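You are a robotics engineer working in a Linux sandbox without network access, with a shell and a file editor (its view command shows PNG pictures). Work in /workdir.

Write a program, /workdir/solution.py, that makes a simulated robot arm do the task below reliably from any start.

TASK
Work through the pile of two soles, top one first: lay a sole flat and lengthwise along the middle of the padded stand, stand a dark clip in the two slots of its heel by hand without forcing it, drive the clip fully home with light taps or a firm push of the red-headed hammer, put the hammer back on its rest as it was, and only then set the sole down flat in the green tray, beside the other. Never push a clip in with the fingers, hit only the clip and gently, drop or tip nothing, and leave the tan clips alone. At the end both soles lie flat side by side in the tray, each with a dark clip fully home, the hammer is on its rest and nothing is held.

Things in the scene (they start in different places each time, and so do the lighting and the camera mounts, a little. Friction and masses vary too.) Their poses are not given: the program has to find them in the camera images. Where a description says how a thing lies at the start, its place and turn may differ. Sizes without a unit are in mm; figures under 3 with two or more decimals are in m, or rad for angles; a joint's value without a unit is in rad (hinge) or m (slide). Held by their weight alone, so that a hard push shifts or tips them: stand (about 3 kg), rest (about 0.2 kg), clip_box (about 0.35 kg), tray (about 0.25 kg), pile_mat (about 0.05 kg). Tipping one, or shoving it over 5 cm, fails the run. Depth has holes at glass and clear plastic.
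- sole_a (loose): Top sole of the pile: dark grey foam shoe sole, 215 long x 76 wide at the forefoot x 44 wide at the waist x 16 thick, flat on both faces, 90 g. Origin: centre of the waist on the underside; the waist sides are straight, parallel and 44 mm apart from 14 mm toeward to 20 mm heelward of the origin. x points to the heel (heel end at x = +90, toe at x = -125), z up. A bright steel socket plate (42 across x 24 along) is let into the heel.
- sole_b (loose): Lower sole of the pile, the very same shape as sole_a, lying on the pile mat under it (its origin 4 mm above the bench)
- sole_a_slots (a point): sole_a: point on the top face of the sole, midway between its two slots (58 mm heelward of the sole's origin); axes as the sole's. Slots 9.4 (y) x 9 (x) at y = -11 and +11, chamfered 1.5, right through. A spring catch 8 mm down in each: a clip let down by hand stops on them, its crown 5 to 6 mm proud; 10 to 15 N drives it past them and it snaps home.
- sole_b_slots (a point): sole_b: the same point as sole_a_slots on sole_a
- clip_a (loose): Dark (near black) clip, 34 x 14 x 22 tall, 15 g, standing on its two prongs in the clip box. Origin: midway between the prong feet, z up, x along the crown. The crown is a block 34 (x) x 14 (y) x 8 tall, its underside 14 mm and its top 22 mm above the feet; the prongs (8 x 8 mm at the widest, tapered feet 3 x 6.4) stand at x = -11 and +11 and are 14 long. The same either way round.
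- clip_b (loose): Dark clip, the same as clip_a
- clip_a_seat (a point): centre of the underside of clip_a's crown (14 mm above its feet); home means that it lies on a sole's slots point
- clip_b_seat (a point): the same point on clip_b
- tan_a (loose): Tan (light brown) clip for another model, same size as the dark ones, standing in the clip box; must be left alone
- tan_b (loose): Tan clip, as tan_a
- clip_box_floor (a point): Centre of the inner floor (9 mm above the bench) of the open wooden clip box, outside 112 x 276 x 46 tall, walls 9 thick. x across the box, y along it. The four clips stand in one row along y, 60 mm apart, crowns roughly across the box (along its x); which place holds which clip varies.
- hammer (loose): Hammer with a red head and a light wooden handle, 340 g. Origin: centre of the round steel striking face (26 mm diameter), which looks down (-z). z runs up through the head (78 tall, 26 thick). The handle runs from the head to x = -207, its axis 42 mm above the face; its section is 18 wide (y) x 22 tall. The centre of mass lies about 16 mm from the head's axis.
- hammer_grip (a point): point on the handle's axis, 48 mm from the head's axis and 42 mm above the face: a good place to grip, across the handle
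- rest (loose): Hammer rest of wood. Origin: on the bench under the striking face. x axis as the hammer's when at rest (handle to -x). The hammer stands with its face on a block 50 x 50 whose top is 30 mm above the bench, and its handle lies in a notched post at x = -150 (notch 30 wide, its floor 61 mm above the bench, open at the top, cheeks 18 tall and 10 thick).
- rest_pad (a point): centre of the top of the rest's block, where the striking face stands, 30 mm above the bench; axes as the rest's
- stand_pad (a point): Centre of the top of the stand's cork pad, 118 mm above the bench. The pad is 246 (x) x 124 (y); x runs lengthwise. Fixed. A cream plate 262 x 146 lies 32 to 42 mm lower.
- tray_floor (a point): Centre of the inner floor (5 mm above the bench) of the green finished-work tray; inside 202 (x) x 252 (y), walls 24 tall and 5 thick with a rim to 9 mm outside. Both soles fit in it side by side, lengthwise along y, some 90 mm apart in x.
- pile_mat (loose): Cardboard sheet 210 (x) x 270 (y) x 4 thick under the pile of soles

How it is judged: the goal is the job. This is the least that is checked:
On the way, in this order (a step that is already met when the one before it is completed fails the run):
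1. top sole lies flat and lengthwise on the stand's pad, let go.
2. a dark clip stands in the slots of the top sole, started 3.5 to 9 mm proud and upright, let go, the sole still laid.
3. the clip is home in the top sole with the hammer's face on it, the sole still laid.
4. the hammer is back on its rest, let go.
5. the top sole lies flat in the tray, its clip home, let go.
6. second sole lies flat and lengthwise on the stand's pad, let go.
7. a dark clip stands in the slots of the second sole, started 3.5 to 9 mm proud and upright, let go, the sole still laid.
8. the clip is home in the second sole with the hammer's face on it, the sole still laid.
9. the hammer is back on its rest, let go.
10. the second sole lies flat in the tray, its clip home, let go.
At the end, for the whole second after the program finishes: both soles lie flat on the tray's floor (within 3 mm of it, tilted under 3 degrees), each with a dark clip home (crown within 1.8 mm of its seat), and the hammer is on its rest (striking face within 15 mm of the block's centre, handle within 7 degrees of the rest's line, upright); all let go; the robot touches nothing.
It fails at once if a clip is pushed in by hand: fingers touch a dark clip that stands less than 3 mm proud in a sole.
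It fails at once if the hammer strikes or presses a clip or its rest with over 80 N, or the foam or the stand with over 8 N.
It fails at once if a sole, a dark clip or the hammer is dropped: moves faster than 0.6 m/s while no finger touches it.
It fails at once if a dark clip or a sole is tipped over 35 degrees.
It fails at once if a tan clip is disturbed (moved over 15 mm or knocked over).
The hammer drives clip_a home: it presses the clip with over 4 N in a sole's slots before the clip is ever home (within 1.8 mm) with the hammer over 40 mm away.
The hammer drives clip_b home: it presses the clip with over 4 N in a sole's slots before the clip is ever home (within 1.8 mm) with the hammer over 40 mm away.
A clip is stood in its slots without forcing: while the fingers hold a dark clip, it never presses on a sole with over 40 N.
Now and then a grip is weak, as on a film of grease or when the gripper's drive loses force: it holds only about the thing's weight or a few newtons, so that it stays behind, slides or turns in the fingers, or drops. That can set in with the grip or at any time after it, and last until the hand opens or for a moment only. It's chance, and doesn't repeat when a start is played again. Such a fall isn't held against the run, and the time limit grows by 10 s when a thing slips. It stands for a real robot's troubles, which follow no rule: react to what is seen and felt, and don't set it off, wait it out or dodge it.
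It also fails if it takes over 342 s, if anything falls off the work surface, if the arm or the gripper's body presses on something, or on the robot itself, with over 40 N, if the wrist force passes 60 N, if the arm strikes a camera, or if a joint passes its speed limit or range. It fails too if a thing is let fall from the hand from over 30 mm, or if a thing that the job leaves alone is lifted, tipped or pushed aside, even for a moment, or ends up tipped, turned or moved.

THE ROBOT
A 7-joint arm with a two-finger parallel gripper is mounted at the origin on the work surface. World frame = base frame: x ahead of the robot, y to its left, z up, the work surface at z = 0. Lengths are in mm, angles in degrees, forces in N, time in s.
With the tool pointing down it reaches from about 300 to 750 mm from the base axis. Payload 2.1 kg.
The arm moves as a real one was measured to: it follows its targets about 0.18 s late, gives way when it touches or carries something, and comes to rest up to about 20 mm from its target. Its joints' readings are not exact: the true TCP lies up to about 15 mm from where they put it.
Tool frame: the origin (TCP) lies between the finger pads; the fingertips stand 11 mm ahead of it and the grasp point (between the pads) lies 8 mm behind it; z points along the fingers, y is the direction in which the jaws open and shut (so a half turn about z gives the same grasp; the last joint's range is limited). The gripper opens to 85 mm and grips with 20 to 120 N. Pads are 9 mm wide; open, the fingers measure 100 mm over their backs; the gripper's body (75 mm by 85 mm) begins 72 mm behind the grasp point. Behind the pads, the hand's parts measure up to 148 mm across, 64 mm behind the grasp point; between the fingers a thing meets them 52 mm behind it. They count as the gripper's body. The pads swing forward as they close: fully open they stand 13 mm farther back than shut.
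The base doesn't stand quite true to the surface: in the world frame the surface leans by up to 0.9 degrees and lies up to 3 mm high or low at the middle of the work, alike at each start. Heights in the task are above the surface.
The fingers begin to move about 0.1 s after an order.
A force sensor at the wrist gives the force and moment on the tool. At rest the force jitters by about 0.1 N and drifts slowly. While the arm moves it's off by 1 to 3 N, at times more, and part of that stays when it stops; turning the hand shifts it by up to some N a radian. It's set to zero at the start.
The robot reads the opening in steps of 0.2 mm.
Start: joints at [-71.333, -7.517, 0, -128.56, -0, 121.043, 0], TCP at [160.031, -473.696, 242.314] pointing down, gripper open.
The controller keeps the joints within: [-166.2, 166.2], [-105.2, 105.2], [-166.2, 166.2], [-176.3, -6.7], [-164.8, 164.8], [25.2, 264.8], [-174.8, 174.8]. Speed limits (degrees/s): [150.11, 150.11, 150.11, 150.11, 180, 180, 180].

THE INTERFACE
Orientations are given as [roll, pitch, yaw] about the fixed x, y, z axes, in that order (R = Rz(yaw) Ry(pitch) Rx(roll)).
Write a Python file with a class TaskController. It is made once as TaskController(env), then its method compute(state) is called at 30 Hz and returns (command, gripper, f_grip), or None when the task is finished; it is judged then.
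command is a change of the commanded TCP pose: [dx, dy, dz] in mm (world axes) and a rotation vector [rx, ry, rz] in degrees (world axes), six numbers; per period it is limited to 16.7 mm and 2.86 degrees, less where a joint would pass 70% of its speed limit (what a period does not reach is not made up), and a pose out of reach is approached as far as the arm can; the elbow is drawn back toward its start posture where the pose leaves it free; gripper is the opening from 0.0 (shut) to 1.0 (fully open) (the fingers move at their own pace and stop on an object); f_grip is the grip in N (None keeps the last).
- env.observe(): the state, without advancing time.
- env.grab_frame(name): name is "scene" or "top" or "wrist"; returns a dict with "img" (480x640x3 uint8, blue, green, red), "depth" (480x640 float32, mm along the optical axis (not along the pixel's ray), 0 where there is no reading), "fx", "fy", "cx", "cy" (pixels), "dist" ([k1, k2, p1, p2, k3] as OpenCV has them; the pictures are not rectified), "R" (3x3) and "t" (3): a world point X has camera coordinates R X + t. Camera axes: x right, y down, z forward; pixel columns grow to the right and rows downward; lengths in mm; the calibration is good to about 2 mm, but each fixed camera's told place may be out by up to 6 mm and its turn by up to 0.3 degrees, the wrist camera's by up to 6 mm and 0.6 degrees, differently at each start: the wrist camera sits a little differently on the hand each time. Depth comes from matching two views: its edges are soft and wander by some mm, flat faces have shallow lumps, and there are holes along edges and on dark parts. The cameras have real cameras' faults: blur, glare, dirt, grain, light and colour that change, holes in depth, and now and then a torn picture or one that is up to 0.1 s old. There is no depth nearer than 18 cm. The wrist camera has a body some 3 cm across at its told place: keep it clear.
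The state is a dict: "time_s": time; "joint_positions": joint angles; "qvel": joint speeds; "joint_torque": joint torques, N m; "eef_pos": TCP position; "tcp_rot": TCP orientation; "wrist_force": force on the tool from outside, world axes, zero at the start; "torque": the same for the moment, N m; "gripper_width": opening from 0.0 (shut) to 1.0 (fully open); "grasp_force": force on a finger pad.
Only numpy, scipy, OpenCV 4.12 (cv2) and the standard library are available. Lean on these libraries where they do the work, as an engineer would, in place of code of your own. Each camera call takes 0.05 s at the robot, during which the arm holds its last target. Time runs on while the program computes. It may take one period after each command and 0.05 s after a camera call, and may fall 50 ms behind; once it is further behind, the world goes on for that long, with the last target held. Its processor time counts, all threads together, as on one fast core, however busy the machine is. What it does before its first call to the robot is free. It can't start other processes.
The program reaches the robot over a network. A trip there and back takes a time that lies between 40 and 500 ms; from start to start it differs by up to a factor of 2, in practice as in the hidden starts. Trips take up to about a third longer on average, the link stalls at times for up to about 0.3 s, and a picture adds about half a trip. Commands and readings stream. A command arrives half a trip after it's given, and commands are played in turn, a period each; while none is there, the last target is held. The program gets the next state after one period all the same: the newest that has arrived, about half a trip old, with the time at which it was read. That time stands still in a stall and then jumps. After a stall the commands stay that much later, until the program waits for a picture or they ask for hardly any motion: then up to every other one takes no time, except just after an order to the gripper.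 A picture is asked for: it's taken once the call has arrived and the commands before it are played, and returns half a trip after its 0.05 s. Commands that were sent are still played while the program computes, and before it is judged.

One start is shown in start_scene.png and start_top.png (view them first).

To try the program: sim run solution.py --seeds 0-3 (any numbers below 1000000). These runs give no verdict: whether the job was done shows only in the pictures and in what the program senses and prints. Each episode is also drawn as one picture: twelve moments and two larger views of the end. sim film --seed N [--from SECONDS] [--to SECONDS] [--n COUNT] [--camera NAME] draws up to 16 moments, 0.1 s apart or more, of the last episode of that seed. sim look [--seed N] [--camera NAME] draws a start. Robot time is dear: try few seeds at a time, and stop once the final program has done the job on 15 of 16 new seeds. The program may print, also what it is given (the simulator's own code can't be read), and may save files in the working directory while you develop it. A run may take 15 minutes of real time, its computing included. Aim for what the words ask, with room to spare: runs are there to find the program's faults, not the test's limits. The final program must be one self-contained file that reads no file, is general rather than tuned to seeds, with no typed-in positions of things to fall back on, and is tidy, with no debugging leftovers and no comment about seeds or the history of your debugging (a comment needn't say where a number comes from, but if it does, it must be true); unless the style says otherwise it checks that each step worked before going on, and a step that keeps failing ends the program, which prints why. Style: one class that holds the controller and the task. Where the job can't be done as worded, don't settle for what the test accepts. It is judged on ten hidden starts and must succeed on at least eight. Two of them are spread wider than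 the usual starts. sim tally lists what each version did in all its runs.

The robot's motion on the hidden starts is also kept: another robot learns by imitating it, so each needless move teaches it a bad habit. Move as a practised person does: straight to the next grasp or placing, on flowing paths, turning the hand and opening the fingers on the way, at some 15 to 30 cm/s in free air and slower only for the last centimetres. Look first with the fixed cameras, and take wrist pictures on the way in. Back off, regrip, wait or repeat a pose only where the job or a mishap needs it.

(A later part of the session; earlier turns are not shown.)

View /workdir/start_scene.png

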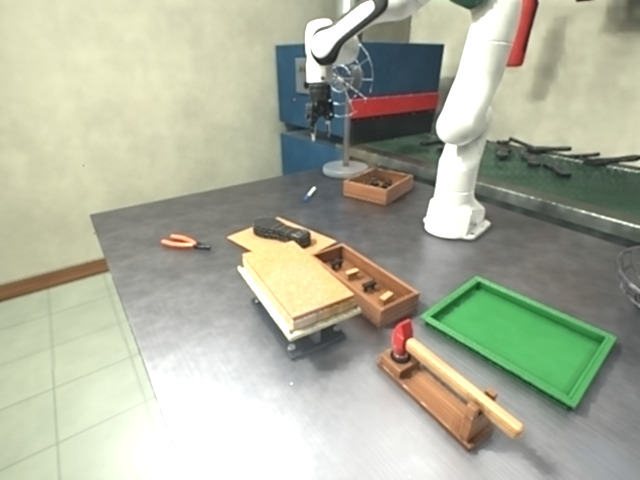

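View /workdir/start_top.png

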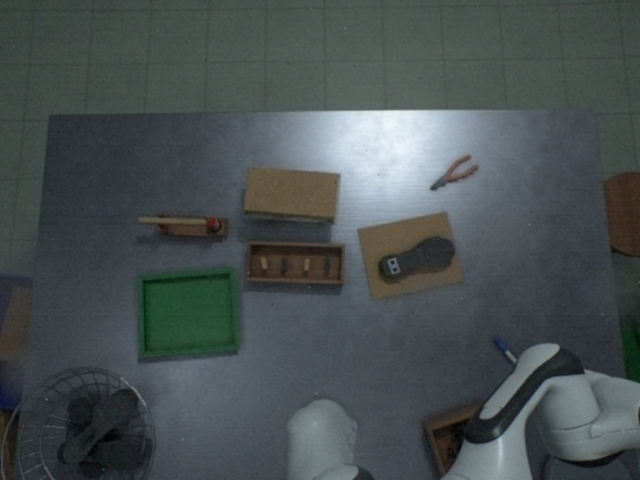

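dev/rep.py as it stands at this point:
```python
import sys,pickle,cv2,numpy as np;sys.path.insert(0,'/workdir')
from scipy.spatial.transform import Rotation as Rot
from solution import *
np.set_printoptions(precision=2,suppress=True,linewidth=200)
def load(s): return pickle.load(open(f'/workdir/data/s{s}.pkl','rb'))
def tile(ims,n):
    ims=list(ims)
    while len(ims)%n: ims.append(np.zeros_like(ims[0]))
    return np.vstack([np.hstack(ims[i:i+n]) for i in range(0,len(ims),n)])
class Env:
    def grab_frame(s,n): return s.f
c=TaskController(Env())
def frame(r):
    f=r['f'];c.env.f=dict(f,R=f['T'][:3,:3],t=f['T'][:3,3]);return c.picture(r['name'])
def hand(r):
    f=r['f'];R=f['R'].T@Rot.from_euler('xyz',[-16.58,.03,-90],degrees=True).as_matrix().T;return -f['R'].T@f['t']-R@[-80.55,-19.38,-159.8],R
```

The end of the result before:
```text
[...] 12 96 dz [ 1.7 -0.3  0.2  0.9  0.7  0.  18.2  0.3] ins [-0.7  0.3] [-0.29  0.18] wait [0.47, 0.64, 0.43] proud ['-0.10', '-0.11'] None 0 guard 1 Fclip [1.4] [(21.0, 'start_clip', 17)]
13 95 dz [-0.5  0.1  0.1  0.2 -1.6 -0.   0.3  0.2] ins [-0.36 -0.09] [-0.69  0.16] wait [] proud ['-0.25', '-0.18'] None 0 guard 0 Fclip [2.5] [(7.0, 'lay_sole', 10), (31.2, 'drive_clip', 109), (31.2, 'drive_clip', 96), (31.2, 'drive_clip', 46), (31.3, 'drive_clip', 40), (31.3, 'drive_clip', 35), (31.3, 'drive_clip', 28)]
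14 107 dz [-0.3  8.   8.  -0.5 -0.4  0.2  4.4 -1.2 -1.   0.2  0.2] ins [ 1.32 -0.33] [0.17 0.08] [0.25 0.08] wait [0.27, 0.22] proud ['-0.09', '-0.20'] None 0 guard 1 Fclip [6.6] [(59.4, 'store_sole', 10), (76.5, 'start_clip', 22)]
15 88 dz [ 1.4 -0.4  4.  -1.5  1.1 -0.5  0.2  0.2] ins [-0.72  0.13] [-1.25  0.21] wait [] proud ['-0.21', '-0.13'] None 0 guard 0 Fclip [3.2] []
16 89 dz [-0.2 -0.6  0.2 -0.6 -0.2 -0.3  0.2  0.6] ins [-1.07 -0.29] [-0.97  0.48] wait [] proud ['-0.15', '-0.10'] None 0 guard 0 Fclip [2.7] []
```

```bash
cd /workdir/dev; python3 show.py 9 23 42; cp ../m2.png ../m3.png; cp ../m.png ../m4.png; python3 show.py 12 70 92; sim film --seed 9 --from 26 --to 37 --n 16
```

View /workdir/m3.png

View /workdir/m4.png

View /workdir/m2.png

View /workdir/m.png

```text
  24.6 locate hammer -> [672.9  202.58  91.95 -84.81] rel [ 5.55  2.59  8.95 -0.44] 0.32 0.96
  25.9 line_up 0.00 [ 0.62 -1.3 ] [ 0.62 -1.3 ]
  26.7 grasp 13.86 118.86 err [ 1.01  0.18  1.11 -0.21]
  28.8 locate crown -> [723.75  65.46 158.41  -4.38] rel [-1.12  0.29  1.43  0.32] 0.95 1.00
  33.6 guard stop [ 0.    0.   18.92  0.  ]
  34.3 set_down err [ 2.67 -0.32 19.98  0.45] F [-1.31  0.42  0.37] 0.40
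  34.6 == store_sole
  36.7 locate sole -> [720.75   6.52 144.    84.61] rel [-1.78 -0.86  0.31 -0.54] 0.57 1.00
  36.7 proud -0.19 1360 8768
  38.1 line_up 0.00 [-0.42 -1.39] [-0.42 -1.39]
  38.7 grasp 40.91 48.67 err [ 0.77  0.3   1.29 -0.14]
  41.1 locate tray -> [ 506.45 -288.72   29.31   91.52] rel [-9.46  2.47  5.31 -0.95] 0.18 0.98
  71.5 line_up 0.43 [1.28 1.23] [0.18 0.79]
  73.1 set_down err [-0.29  0.18  0.03  0.2 ] F [-0.71  0.61  0.68] -0.21
  73.6 == drive_clip
  76.2 locate hammer -> [646.76 238.81  91.82 -97.99] rel [ 0.47  2.94 -0.19  0.07] 0.29 0.96
  77.7 line_up 0.00 [ 0.1  -0.93] [ 0.1  -0.93]
  78.4 grasp 14.08 112.03 err [ 0.51  0.03  0.68 -0.05]
  80.7 locate crown -> [695.56  63.9  156.72   1.7 ] rel [-1.43  1.24 -0.   -0.55] 0.93 0.99
  86.0 guard stop [ 0.   0.  18.3  0. ]
  86.7 set_down err [ 3.63  0.48 18.21  0.49] F [-0.73  0.04 -0.09] -0.79
  87.1 == store_sole
  89.4 locate sole -> [699.25   5.   142.78  91.05] rel [-0.56 -0.56 -0.42 -1.01] 0.56 0.99
  89.4 proud -0.11 1359 8703
  90.9 line_up 0.00 [-1.28 -1.52] [-1.28 -1.52]
  91.6 grasp 41.13 48.76 err [ 1.02 -0.43  1.17 -0.15]
picture: /workdir/dev/pics/part_0_9.png
```

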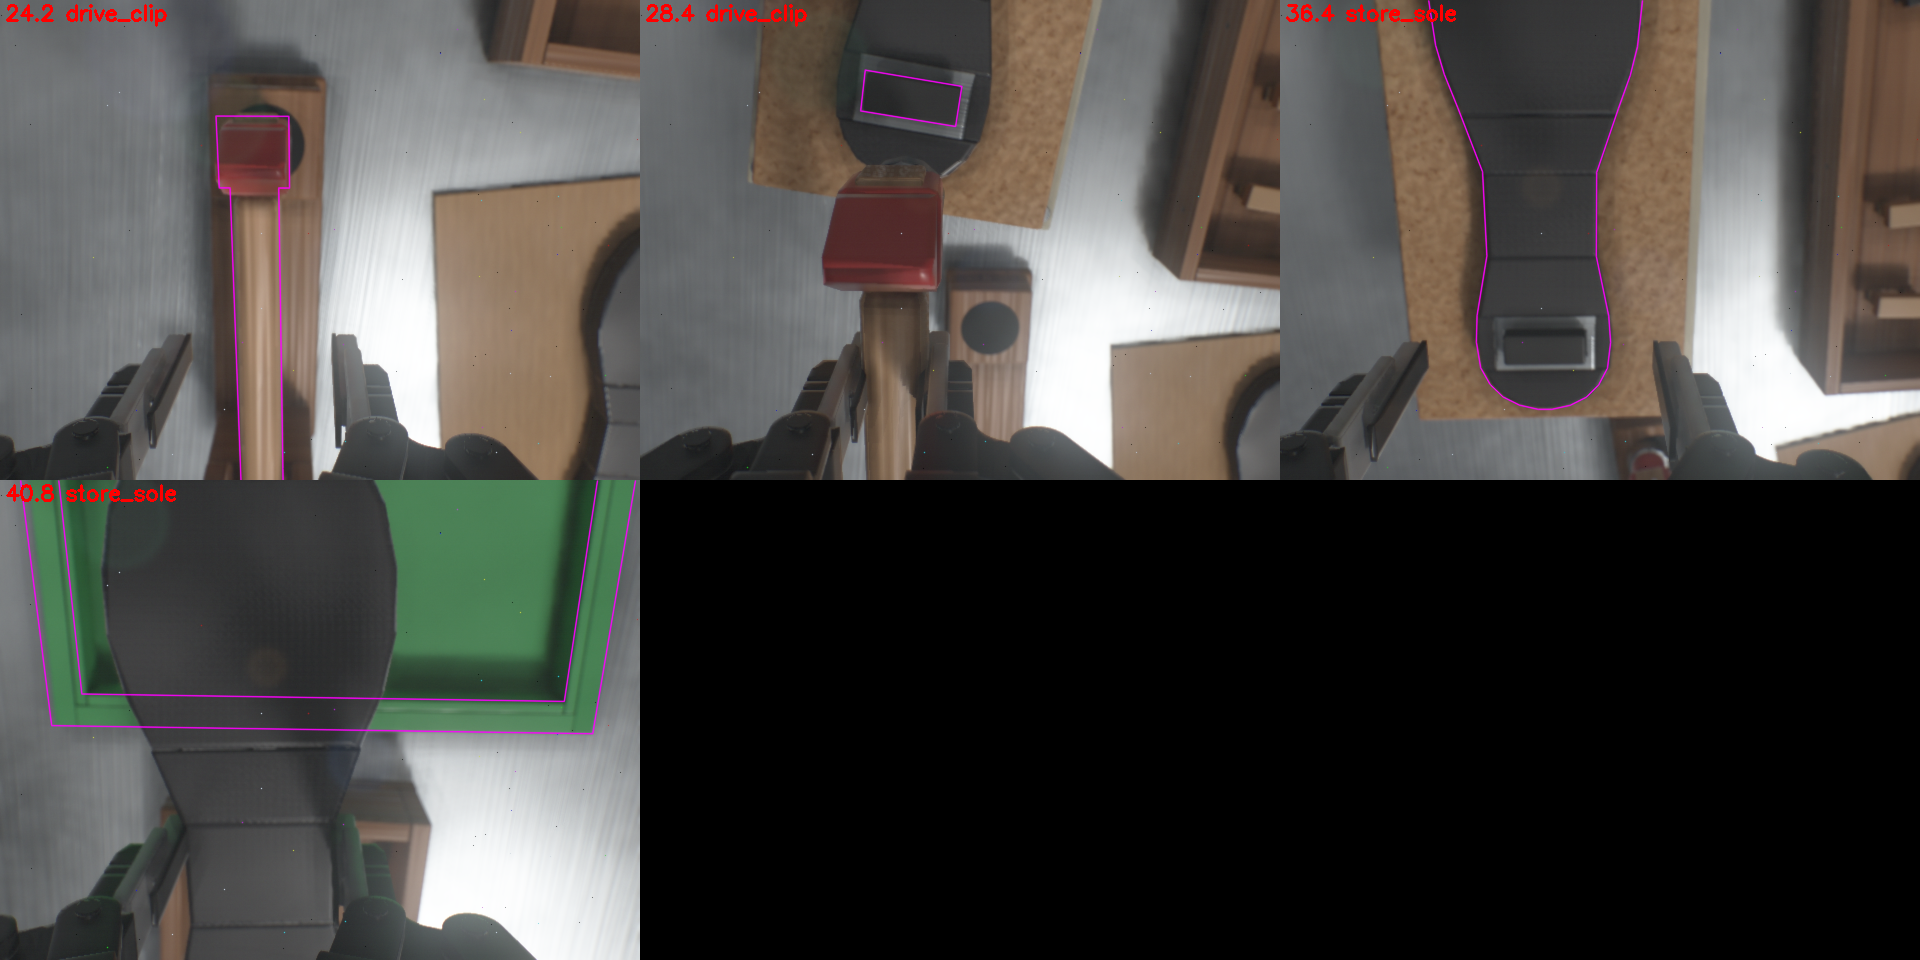

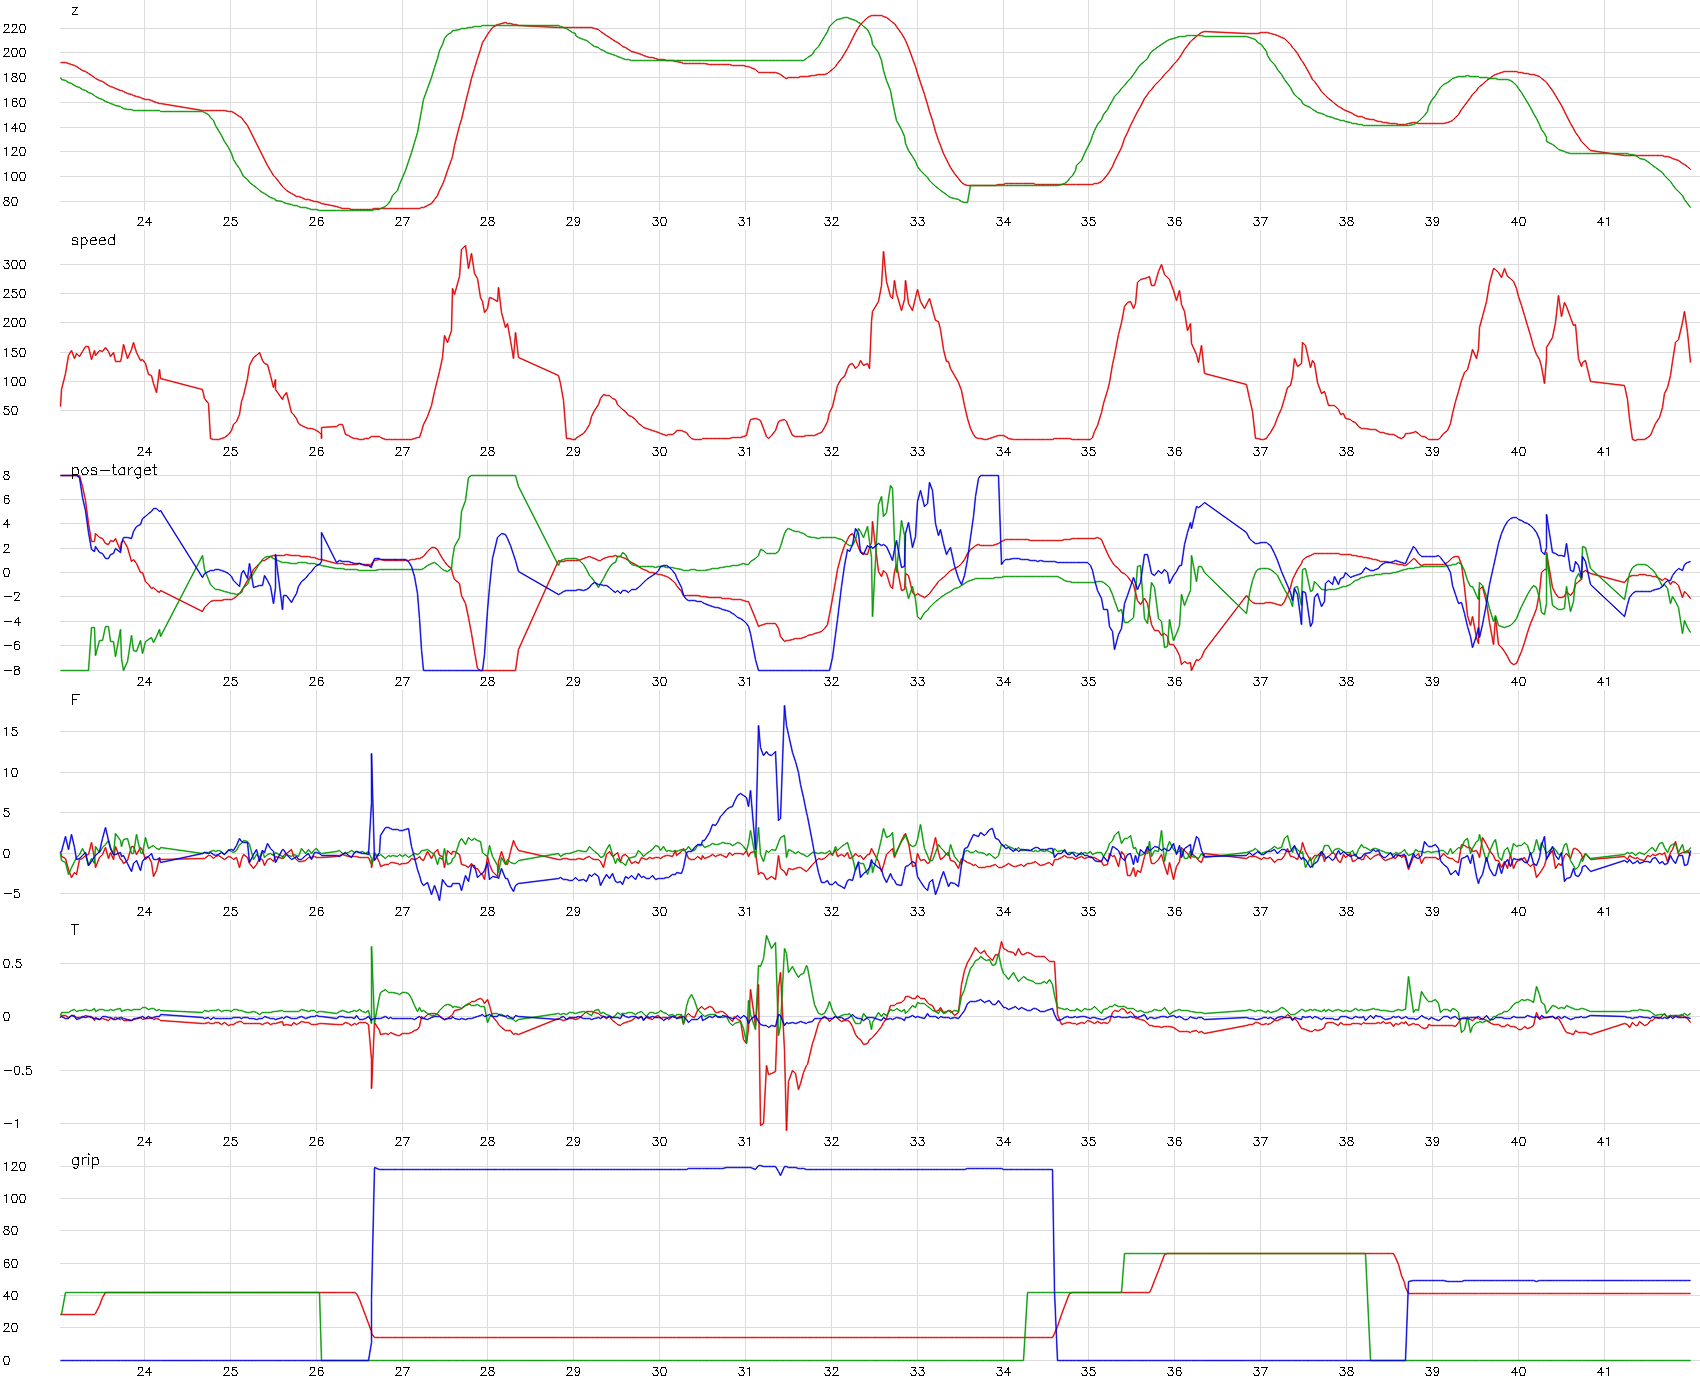

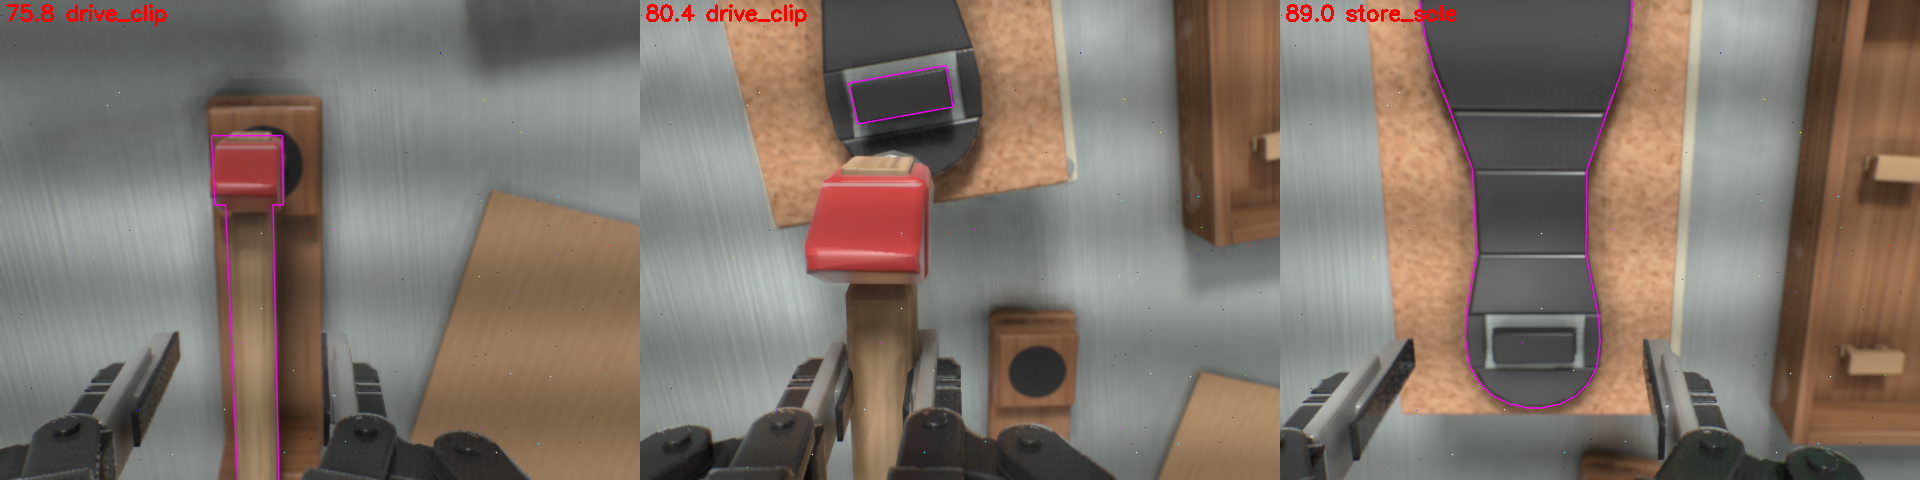

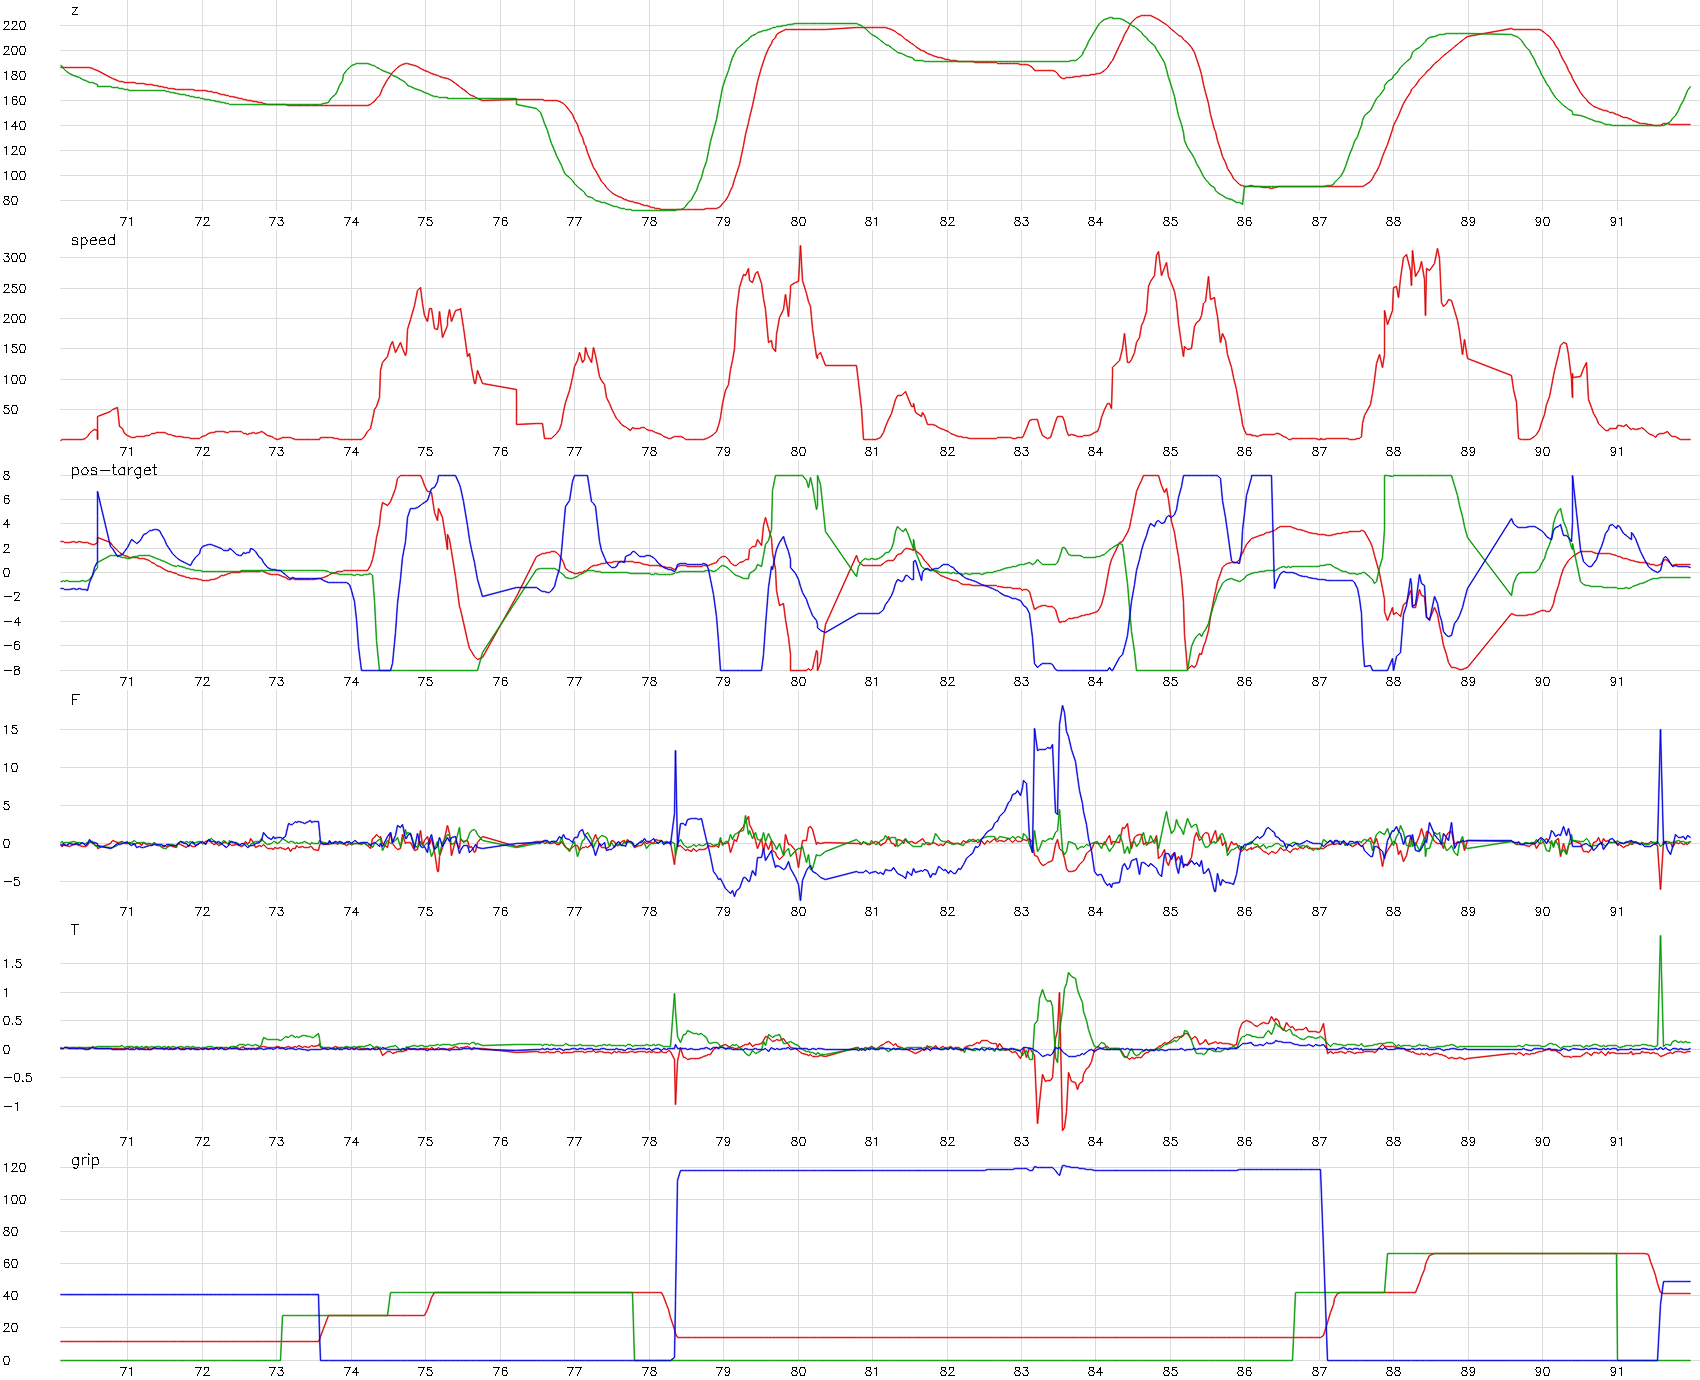

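```bash
cd /workdir/dev; python3 show.py 14 11 45; cp ../m2.png ../m3.png; cp ../m.png ../m4.png; python3 show.py 13 4 42;python3 - <<'E'
from rep import *
for s,a,b in ((13,6.8,7.7),(13,31,31.6),(11,5.7,6.6),(9,7.35,7.9),(5,41.5,41.9),(14,59.3,59.6)):
  print(s)
  for l in load(s)['log']:
    if a<l[0]['time_s']<b: print('  ',round(l[0]['time_s'],2),l[0]['eef_pos'][2].round(1),l[1][2].round(1),round(l[0]['gripper_width']*85,1),round(l[0]['grasp_force'],1),l[0]['wrist_force'][2].round(1))
E
```

View /workdir/m3.png

View /workdir/m4.png

```text
  11.7 set_down err [-0.2   0.41 -0.29 -0.22] F [ 0.34  0.2  -0.32] 0.06
  12.1 == start_clip
  14.4 locate crown -> [462.42 -57.46  34.51 186.48] rel [-7.05  9.16  3.51  8.32] 0.77 0.98
  15.7 line_up 0.00 [-2.64  0.57] [-2.64  0.57]
  16.3 grasp 11.22 40.67 err [ 0.12 -0.29  2.32 -0.1 ]
  18.8 locate sole -> [668.4  -13.41 142.5   87.92] rel [ 2.6   0.89 -0.77  0.52] 0.44 0.98
  18.8 plate [671.52  43.63 142.5   87.92] 0.32 [-0.89 -1.05  0.    0.  ] 66.59 202.92
  19.8 line_up 0.00 [-0.04 -0.17] [-0.04 -0.17]
  21.5 set_down err [ 1.32 -0.33  8.04  0.12] F [-0.75  0.23  5.31] 0.27
  22.8 locate sole -> [668.35 -13.29 142.64  87.87] rel [ 0.11  0.06  0.14 -0.06] 0.43 0.98
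  22.8 plate [671.6   43.67 142.64  87.87] 0.33 [-0.95 -1.13  0.    0.  ] 66.54 213.29
  24.1 line_up 0.27 [-0.48 -0.91] [-0.18 -0.79]
  25.1 guard stop [0.   0.   8.01 0.  ]
  25.7 set_down err [ 1.22 -0.15  8.02  0.05] F [-0.94 -0.21  3.76] -0.26
  29.0 set_down err [-1.25  0.1  -0.54 -0.27] F [-0.75  0.22  3.08] -0.26
  29.4 == start_clip
  30.5 locate crown -> [463.52 -58.09  34.38 187.69] rel [-1.02  0.75 -0.13  1.21] 0.84 0.99
  31.7 line_up 0.00 [ 0.77 -0.45] [ 0.77 -0.45]
  32.2 grasp 11.22 41.26 err [ 0.78 -0.24  0.29 -0.11]
  34.5 locate sole -> [668.28 -13.23 142.55  88.04] rel [ 0.06  0.07 -0.09  0.17] 0.39 0.97
  34.5 plate [671.61  43.69 142.55  88.04] 0.30 [-1.   -1.38  0.    0.  ] 64.52 196.08
  35.5 line_up 0.00 [-0.09 -0.41] [-0.09 -0.41]
  37.1 set_down err [-0.63 -0.23 -0.39  0.18] F [-0.33  0.13  2.04] 0.89
  37.4 == drive_clip
  39.9 locate hammer -> [647.36 273.19  92.59 -90.09] rel [ 8.54  9.12  9.59 -2.59] 0.35 0.95
  41.2 line_up 0.00 [-0.12  0.05] [-0.12  0.05]
  41.9 grasp 13.86 117.90 err [ 0.47 -0.07  1.44 -0.21]
  44.9 locate crown -> [669.58  44.93 156.82  -2.09] rel [-1.45  1.43  1.16 -0.3 ] 0.95 0.99
   4.8 locate sole -> [434.58 334.22  41.5   79.25] rel [-1.15 -4.05  5.5  -2.79] 0.56 0.99
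   6.1 line_up 0.00 [0.02 0.99] [0.02 0.99]
   6.7 grasp 41.13 48.32 err [ 1.05  0.46  1.78 -0.2 ]
   7.0 WEAK 10.16 43.11
   7.5 == lay_sole
   8.8 locate sole -> [433.98 335.29  42.36  79.19] rel [ 0.94  0.79  0.86 -0.06] 0.52 0.99
  10.2 line_up 0.00 [-0.43  0.64] [-0.43  0.64]
  10.8 grasp 41.13 48.23 err [1.07 0.03 1.73 0.13]
  13.5 locate pad -> [634.37 -85.58 127.    84.42] rel [-9.77 -1.51  9.   -1.74] 0.18 0.99
  15.7 set_down err [-0.6   0.18 -0.53  0.1 ] F [ 0.52  0.23 -0.67] -0.26
  16.0 == start_clip
  18.7 locate crown -> [ 446.96 -120.37   33.79  187.27] rel [ 1.38  7.74  2.79 -6.91] 0.84 0.99
  19.9 line_up 0.00 [-0.94 -0.92] [-0.94 -0.92]
  20.4 grasp 11.22 42.03 err [-1.03 -0.82  1.74  0.35]
  23.0 locate sole -> [634.55 -65.34 141.27  85.13] rel [ 2.54  1.15 -1.21  0.61] 0.43 0.98
  23.0 plate [640.26  -8.32 141.27  85.13] 0.38 [-0.7  -0.85  0.    0.  ] 43.00 100.84
  24.1 line_up 0.00 [0.26 0.48] [0.26 0.48]
  25.7 set_down err [-0.36 -0.09  0.1  -0.24] F [ 0.21 -0.16  1.83] -0.69
  26.1 == drive_clip
  28.7 locate hammer -> [686.39 172.41  92.09 -87.2 ] rel [ 7.28  4.57  9.09 -1.27] 0.32 0.96
  30.1 line_up 0.00 [ 0.14 -0.39] [ 0.14 -0.39]
  30.7 grasp 13.86 118.24 err [ 0.59 -0.1   1.04 -0.05]
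  31.2 WEAK 45.98 15.84
  31.4 == drive_clip
  32.4 locate hammer -> [686.59 176.37  92.52 -86.07] rel [-3.94  0.39  0.43  1.13] 0.27 0.96
  33.8 line_up 0.00 [-0.27 -0.19] [-0.27 -0.19]
  34.4 grasp 13.86 117.62 err [ 0.43 -0.11  1.41 -0.07]
  36.6 locate crown -> [638.64  -8.03 155.91  -4.3 ] rel [-1.29  0.27  1.04  0.81] 0.85 0.99
13
   6.94 40.1 50.5 41.1 48.3 2.8
   6.97 40.0 54.6 43.1 10.2 -0.4
   7.01 39.8 59.1 43.6 4.2 -0.1
   7.04 39.7 64.0 43.8 3.1 0.0
   7.06 39.7 68.7 43.8 3.1 0.6
   7.09 39.7 73.1 43.8 3.1 0.3
   7.13 39.7 77.4 43.8 3.1 0.3
   7.17 39.7 81.6 43.8 3.1 0.1
   7.21 39.9 85.9 43.8 3.0 -0.4
   7.24 40.5 90.2 43.8 2.8 -0.4
   7.28 41.7 94.4 43.8 2.4 -1.0
   7.31 43.4 98.5 43.8 2.0 -0.6
   7.33 45.1 102.6 43.8 1.6 -1.1
   7.38 48.8 106.5 43.6 2.4 -0.1
   7.38 49.6 110.3 43.3 2.5 -0.5
   7.42 53.5 114.0 37.4 0.0 0.4
   7.47 61.3 114.0 23.3 0.0 1.3
   7.51 66.2 114.0 15.4 0.0 1.3
   7.54 71.2 114.0 7.3 0.0 1.8
   7.58 76.4 113.9 0.9 0.0 -0.2
   7.61 81.7 113.8 0.0 0.0 1.0
   7.64 87.0 113.8 0.0 0.0 0.5
   7.67 92.2 113.6 0.0 0.0 0.2
13
   31.02 74.4 105.3 13.9 117.8 -2.5
   31.06 74.7 112.1 13.9 117.8 -3.9
   31.07 74.9 119.6 13.9 117.8 -4.3
   31.13 76.2 127.6 13.9 117.5 -1.9
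   31.17 78.0 136.1 13.9 109.4 -4.0
   31.2 80.6 144.9 14.1 95.7 -4.7
   31.22 82.2 153.8 15.8 46.0 -3.8
   31.27 88.6 162.6 16.1 39.7 -3.7
   31.3 94.1 171.0 16.1 34.5 -3.9
   31.33 100.5 178.9 16.1 28.5 -2.6
   31.37 108.0 186.2 16.1 18.3 -1.7
   31.38 112.0 192.7 13.4 0.0 -0.2
   31.42 120.9 192.5 5.3 0.0 -2.5
   31.44 128.0 192.1 1.1 0.0 -1.2
   31.5 145.3 191.3 0.0 0.0 -1.2
   31.53 155.3 190.0 0.0 0.0 -1.6
   31.56 162.6 188.0 0.0 0.0 -1.0
11
   5.72 37.1 38.2 41.1 48.5 -0.8
   5.77 36.7 39.7 41.1 49.3 6.6
   5.81 36.7 41.8 41.1 48.7 -0.4
   5.84 36.7 44.6 41.1 48.8 0.1
   5.87 36.6 48.1 41.1 48.5 0.9
   5.9 36.6 52.3 43.3 9.9 -0.4
   5.92 36.5 57.0 43.3 7.2 -0.1
   5.96 36.4 62.2 43.6 3.5 0.3
   5.98 36.4 67.5 43.6 3.5 0.2
   6.02 36.4 72.8 43.6 3.5 0.2
   6.07 36.4 78.0 43.6 3.5 0.8
   6.1 36.3 83.1 43.6 3.5 0.6
   6.13 36.3 88.2 43.6 3.5 0.7
   6.17 36.3 93.2 43.6 3.5 0.5
   6.2 36.3 98.2 43.6 3.5 0.6
   6.23 36.3 103.0 43.6 3.6 0.4
   6.26 36.3 107.6 43.6 3.5 -0.3
   6.27 36.4 112.0 43.6 3.5 -0.6
   6.3 36.8 116.3 43.6 3.4 -1.2
   6.38 39.5 120.5 43.6 2.8 -1.2
   6.39 40.6 124.6 43.6 2.6 -1.6
   6.42 43.3 128.6 43.6 3.4 -2.6
   6.47 48.7 132.6 40.3 0.0 -2.0
   6.5 52.1 132.5 34.3 0.0 -1.9
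   6.53 57.0 132.4 26.2 0.0 -1.6
   6.56 61.0 132.2 20.2 0.0 -0.4
   6.59 66.6 131.9 12.1 0.0 -0.1
9
   7.38 40.8 44.6 41.1 48.4 0.4
   7.42 40.7 47.4 41.1 48.5 2.0
   7.45 40.6 50.9 41.1 48.7 3.6
   7.47 40.6 55.0 41.6 41.2 -0.2
   7.51 40.5 59.4 43.1 11.2 -0.0
   7.55 40.4 64.2 43.1 11.2 0.7
   7.58 40.3 68.7 43.1 11.2 0.8
   7.62 40.5 72.9 43.3 9.7 -0.5
   7.65 40.8 76.9 43.3 9.5 -0.9
   7.68 41.7 80.9 43.3 9.4 -1.5
   7.71 42.6 84.9 43.3 9.3 -1.4
   7.74 44.3 88.9 43.3 9.2 -1.6
   7.78 47.3 92.9 43.3 9.0 -2.1
   7.79 48.0 96.8 43.3 9.0 -2.3
   7.82 50.4 100.7 43.3 8.8 -2.8
   7.88 58.2 104.4 43.3 8.1 -3.2
5
   41.53 126.2 119.2 41.1 48.9 -0.4
   41.57 124.0 119.2 41.1 48.7 -2.0
   41.59 122.6 119.2 41.1 48.7 -2.0
   41.63 120.6 119.2 43.1 10.3 -1.4
   41.66 119.7 119.2 43.1 9.5 -1.5
   41.69 118.7 119.2 41.4 27.8 -1.4
   41.74 117.5 119.2 40.0 49.6 -1.3
14
   59.32 116.9 110.1 40.9 48.9 -1.5
   59.34 116.9 108.3 40.9 48.7 -1.5
   59.38 116.9 106.3 43.1 10.3 -1.1
   59.38 116.9 104.2 43.1 10.3 -1.3
   59.42 116.8 102.0 43.1 8.8 -1.3
   59.48 116.3 99.6 40.3 50.4 -2.5
   59.5 116.0 97.2 40.3 50.4 -1.8
   59.53 115.3 94.7 40.3 50.4 -2.1
   59.56 114.6 92.0 40.3 50.4 -2.3
   59.58 114.0 89.1 40.3 50.4 -1.9
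```

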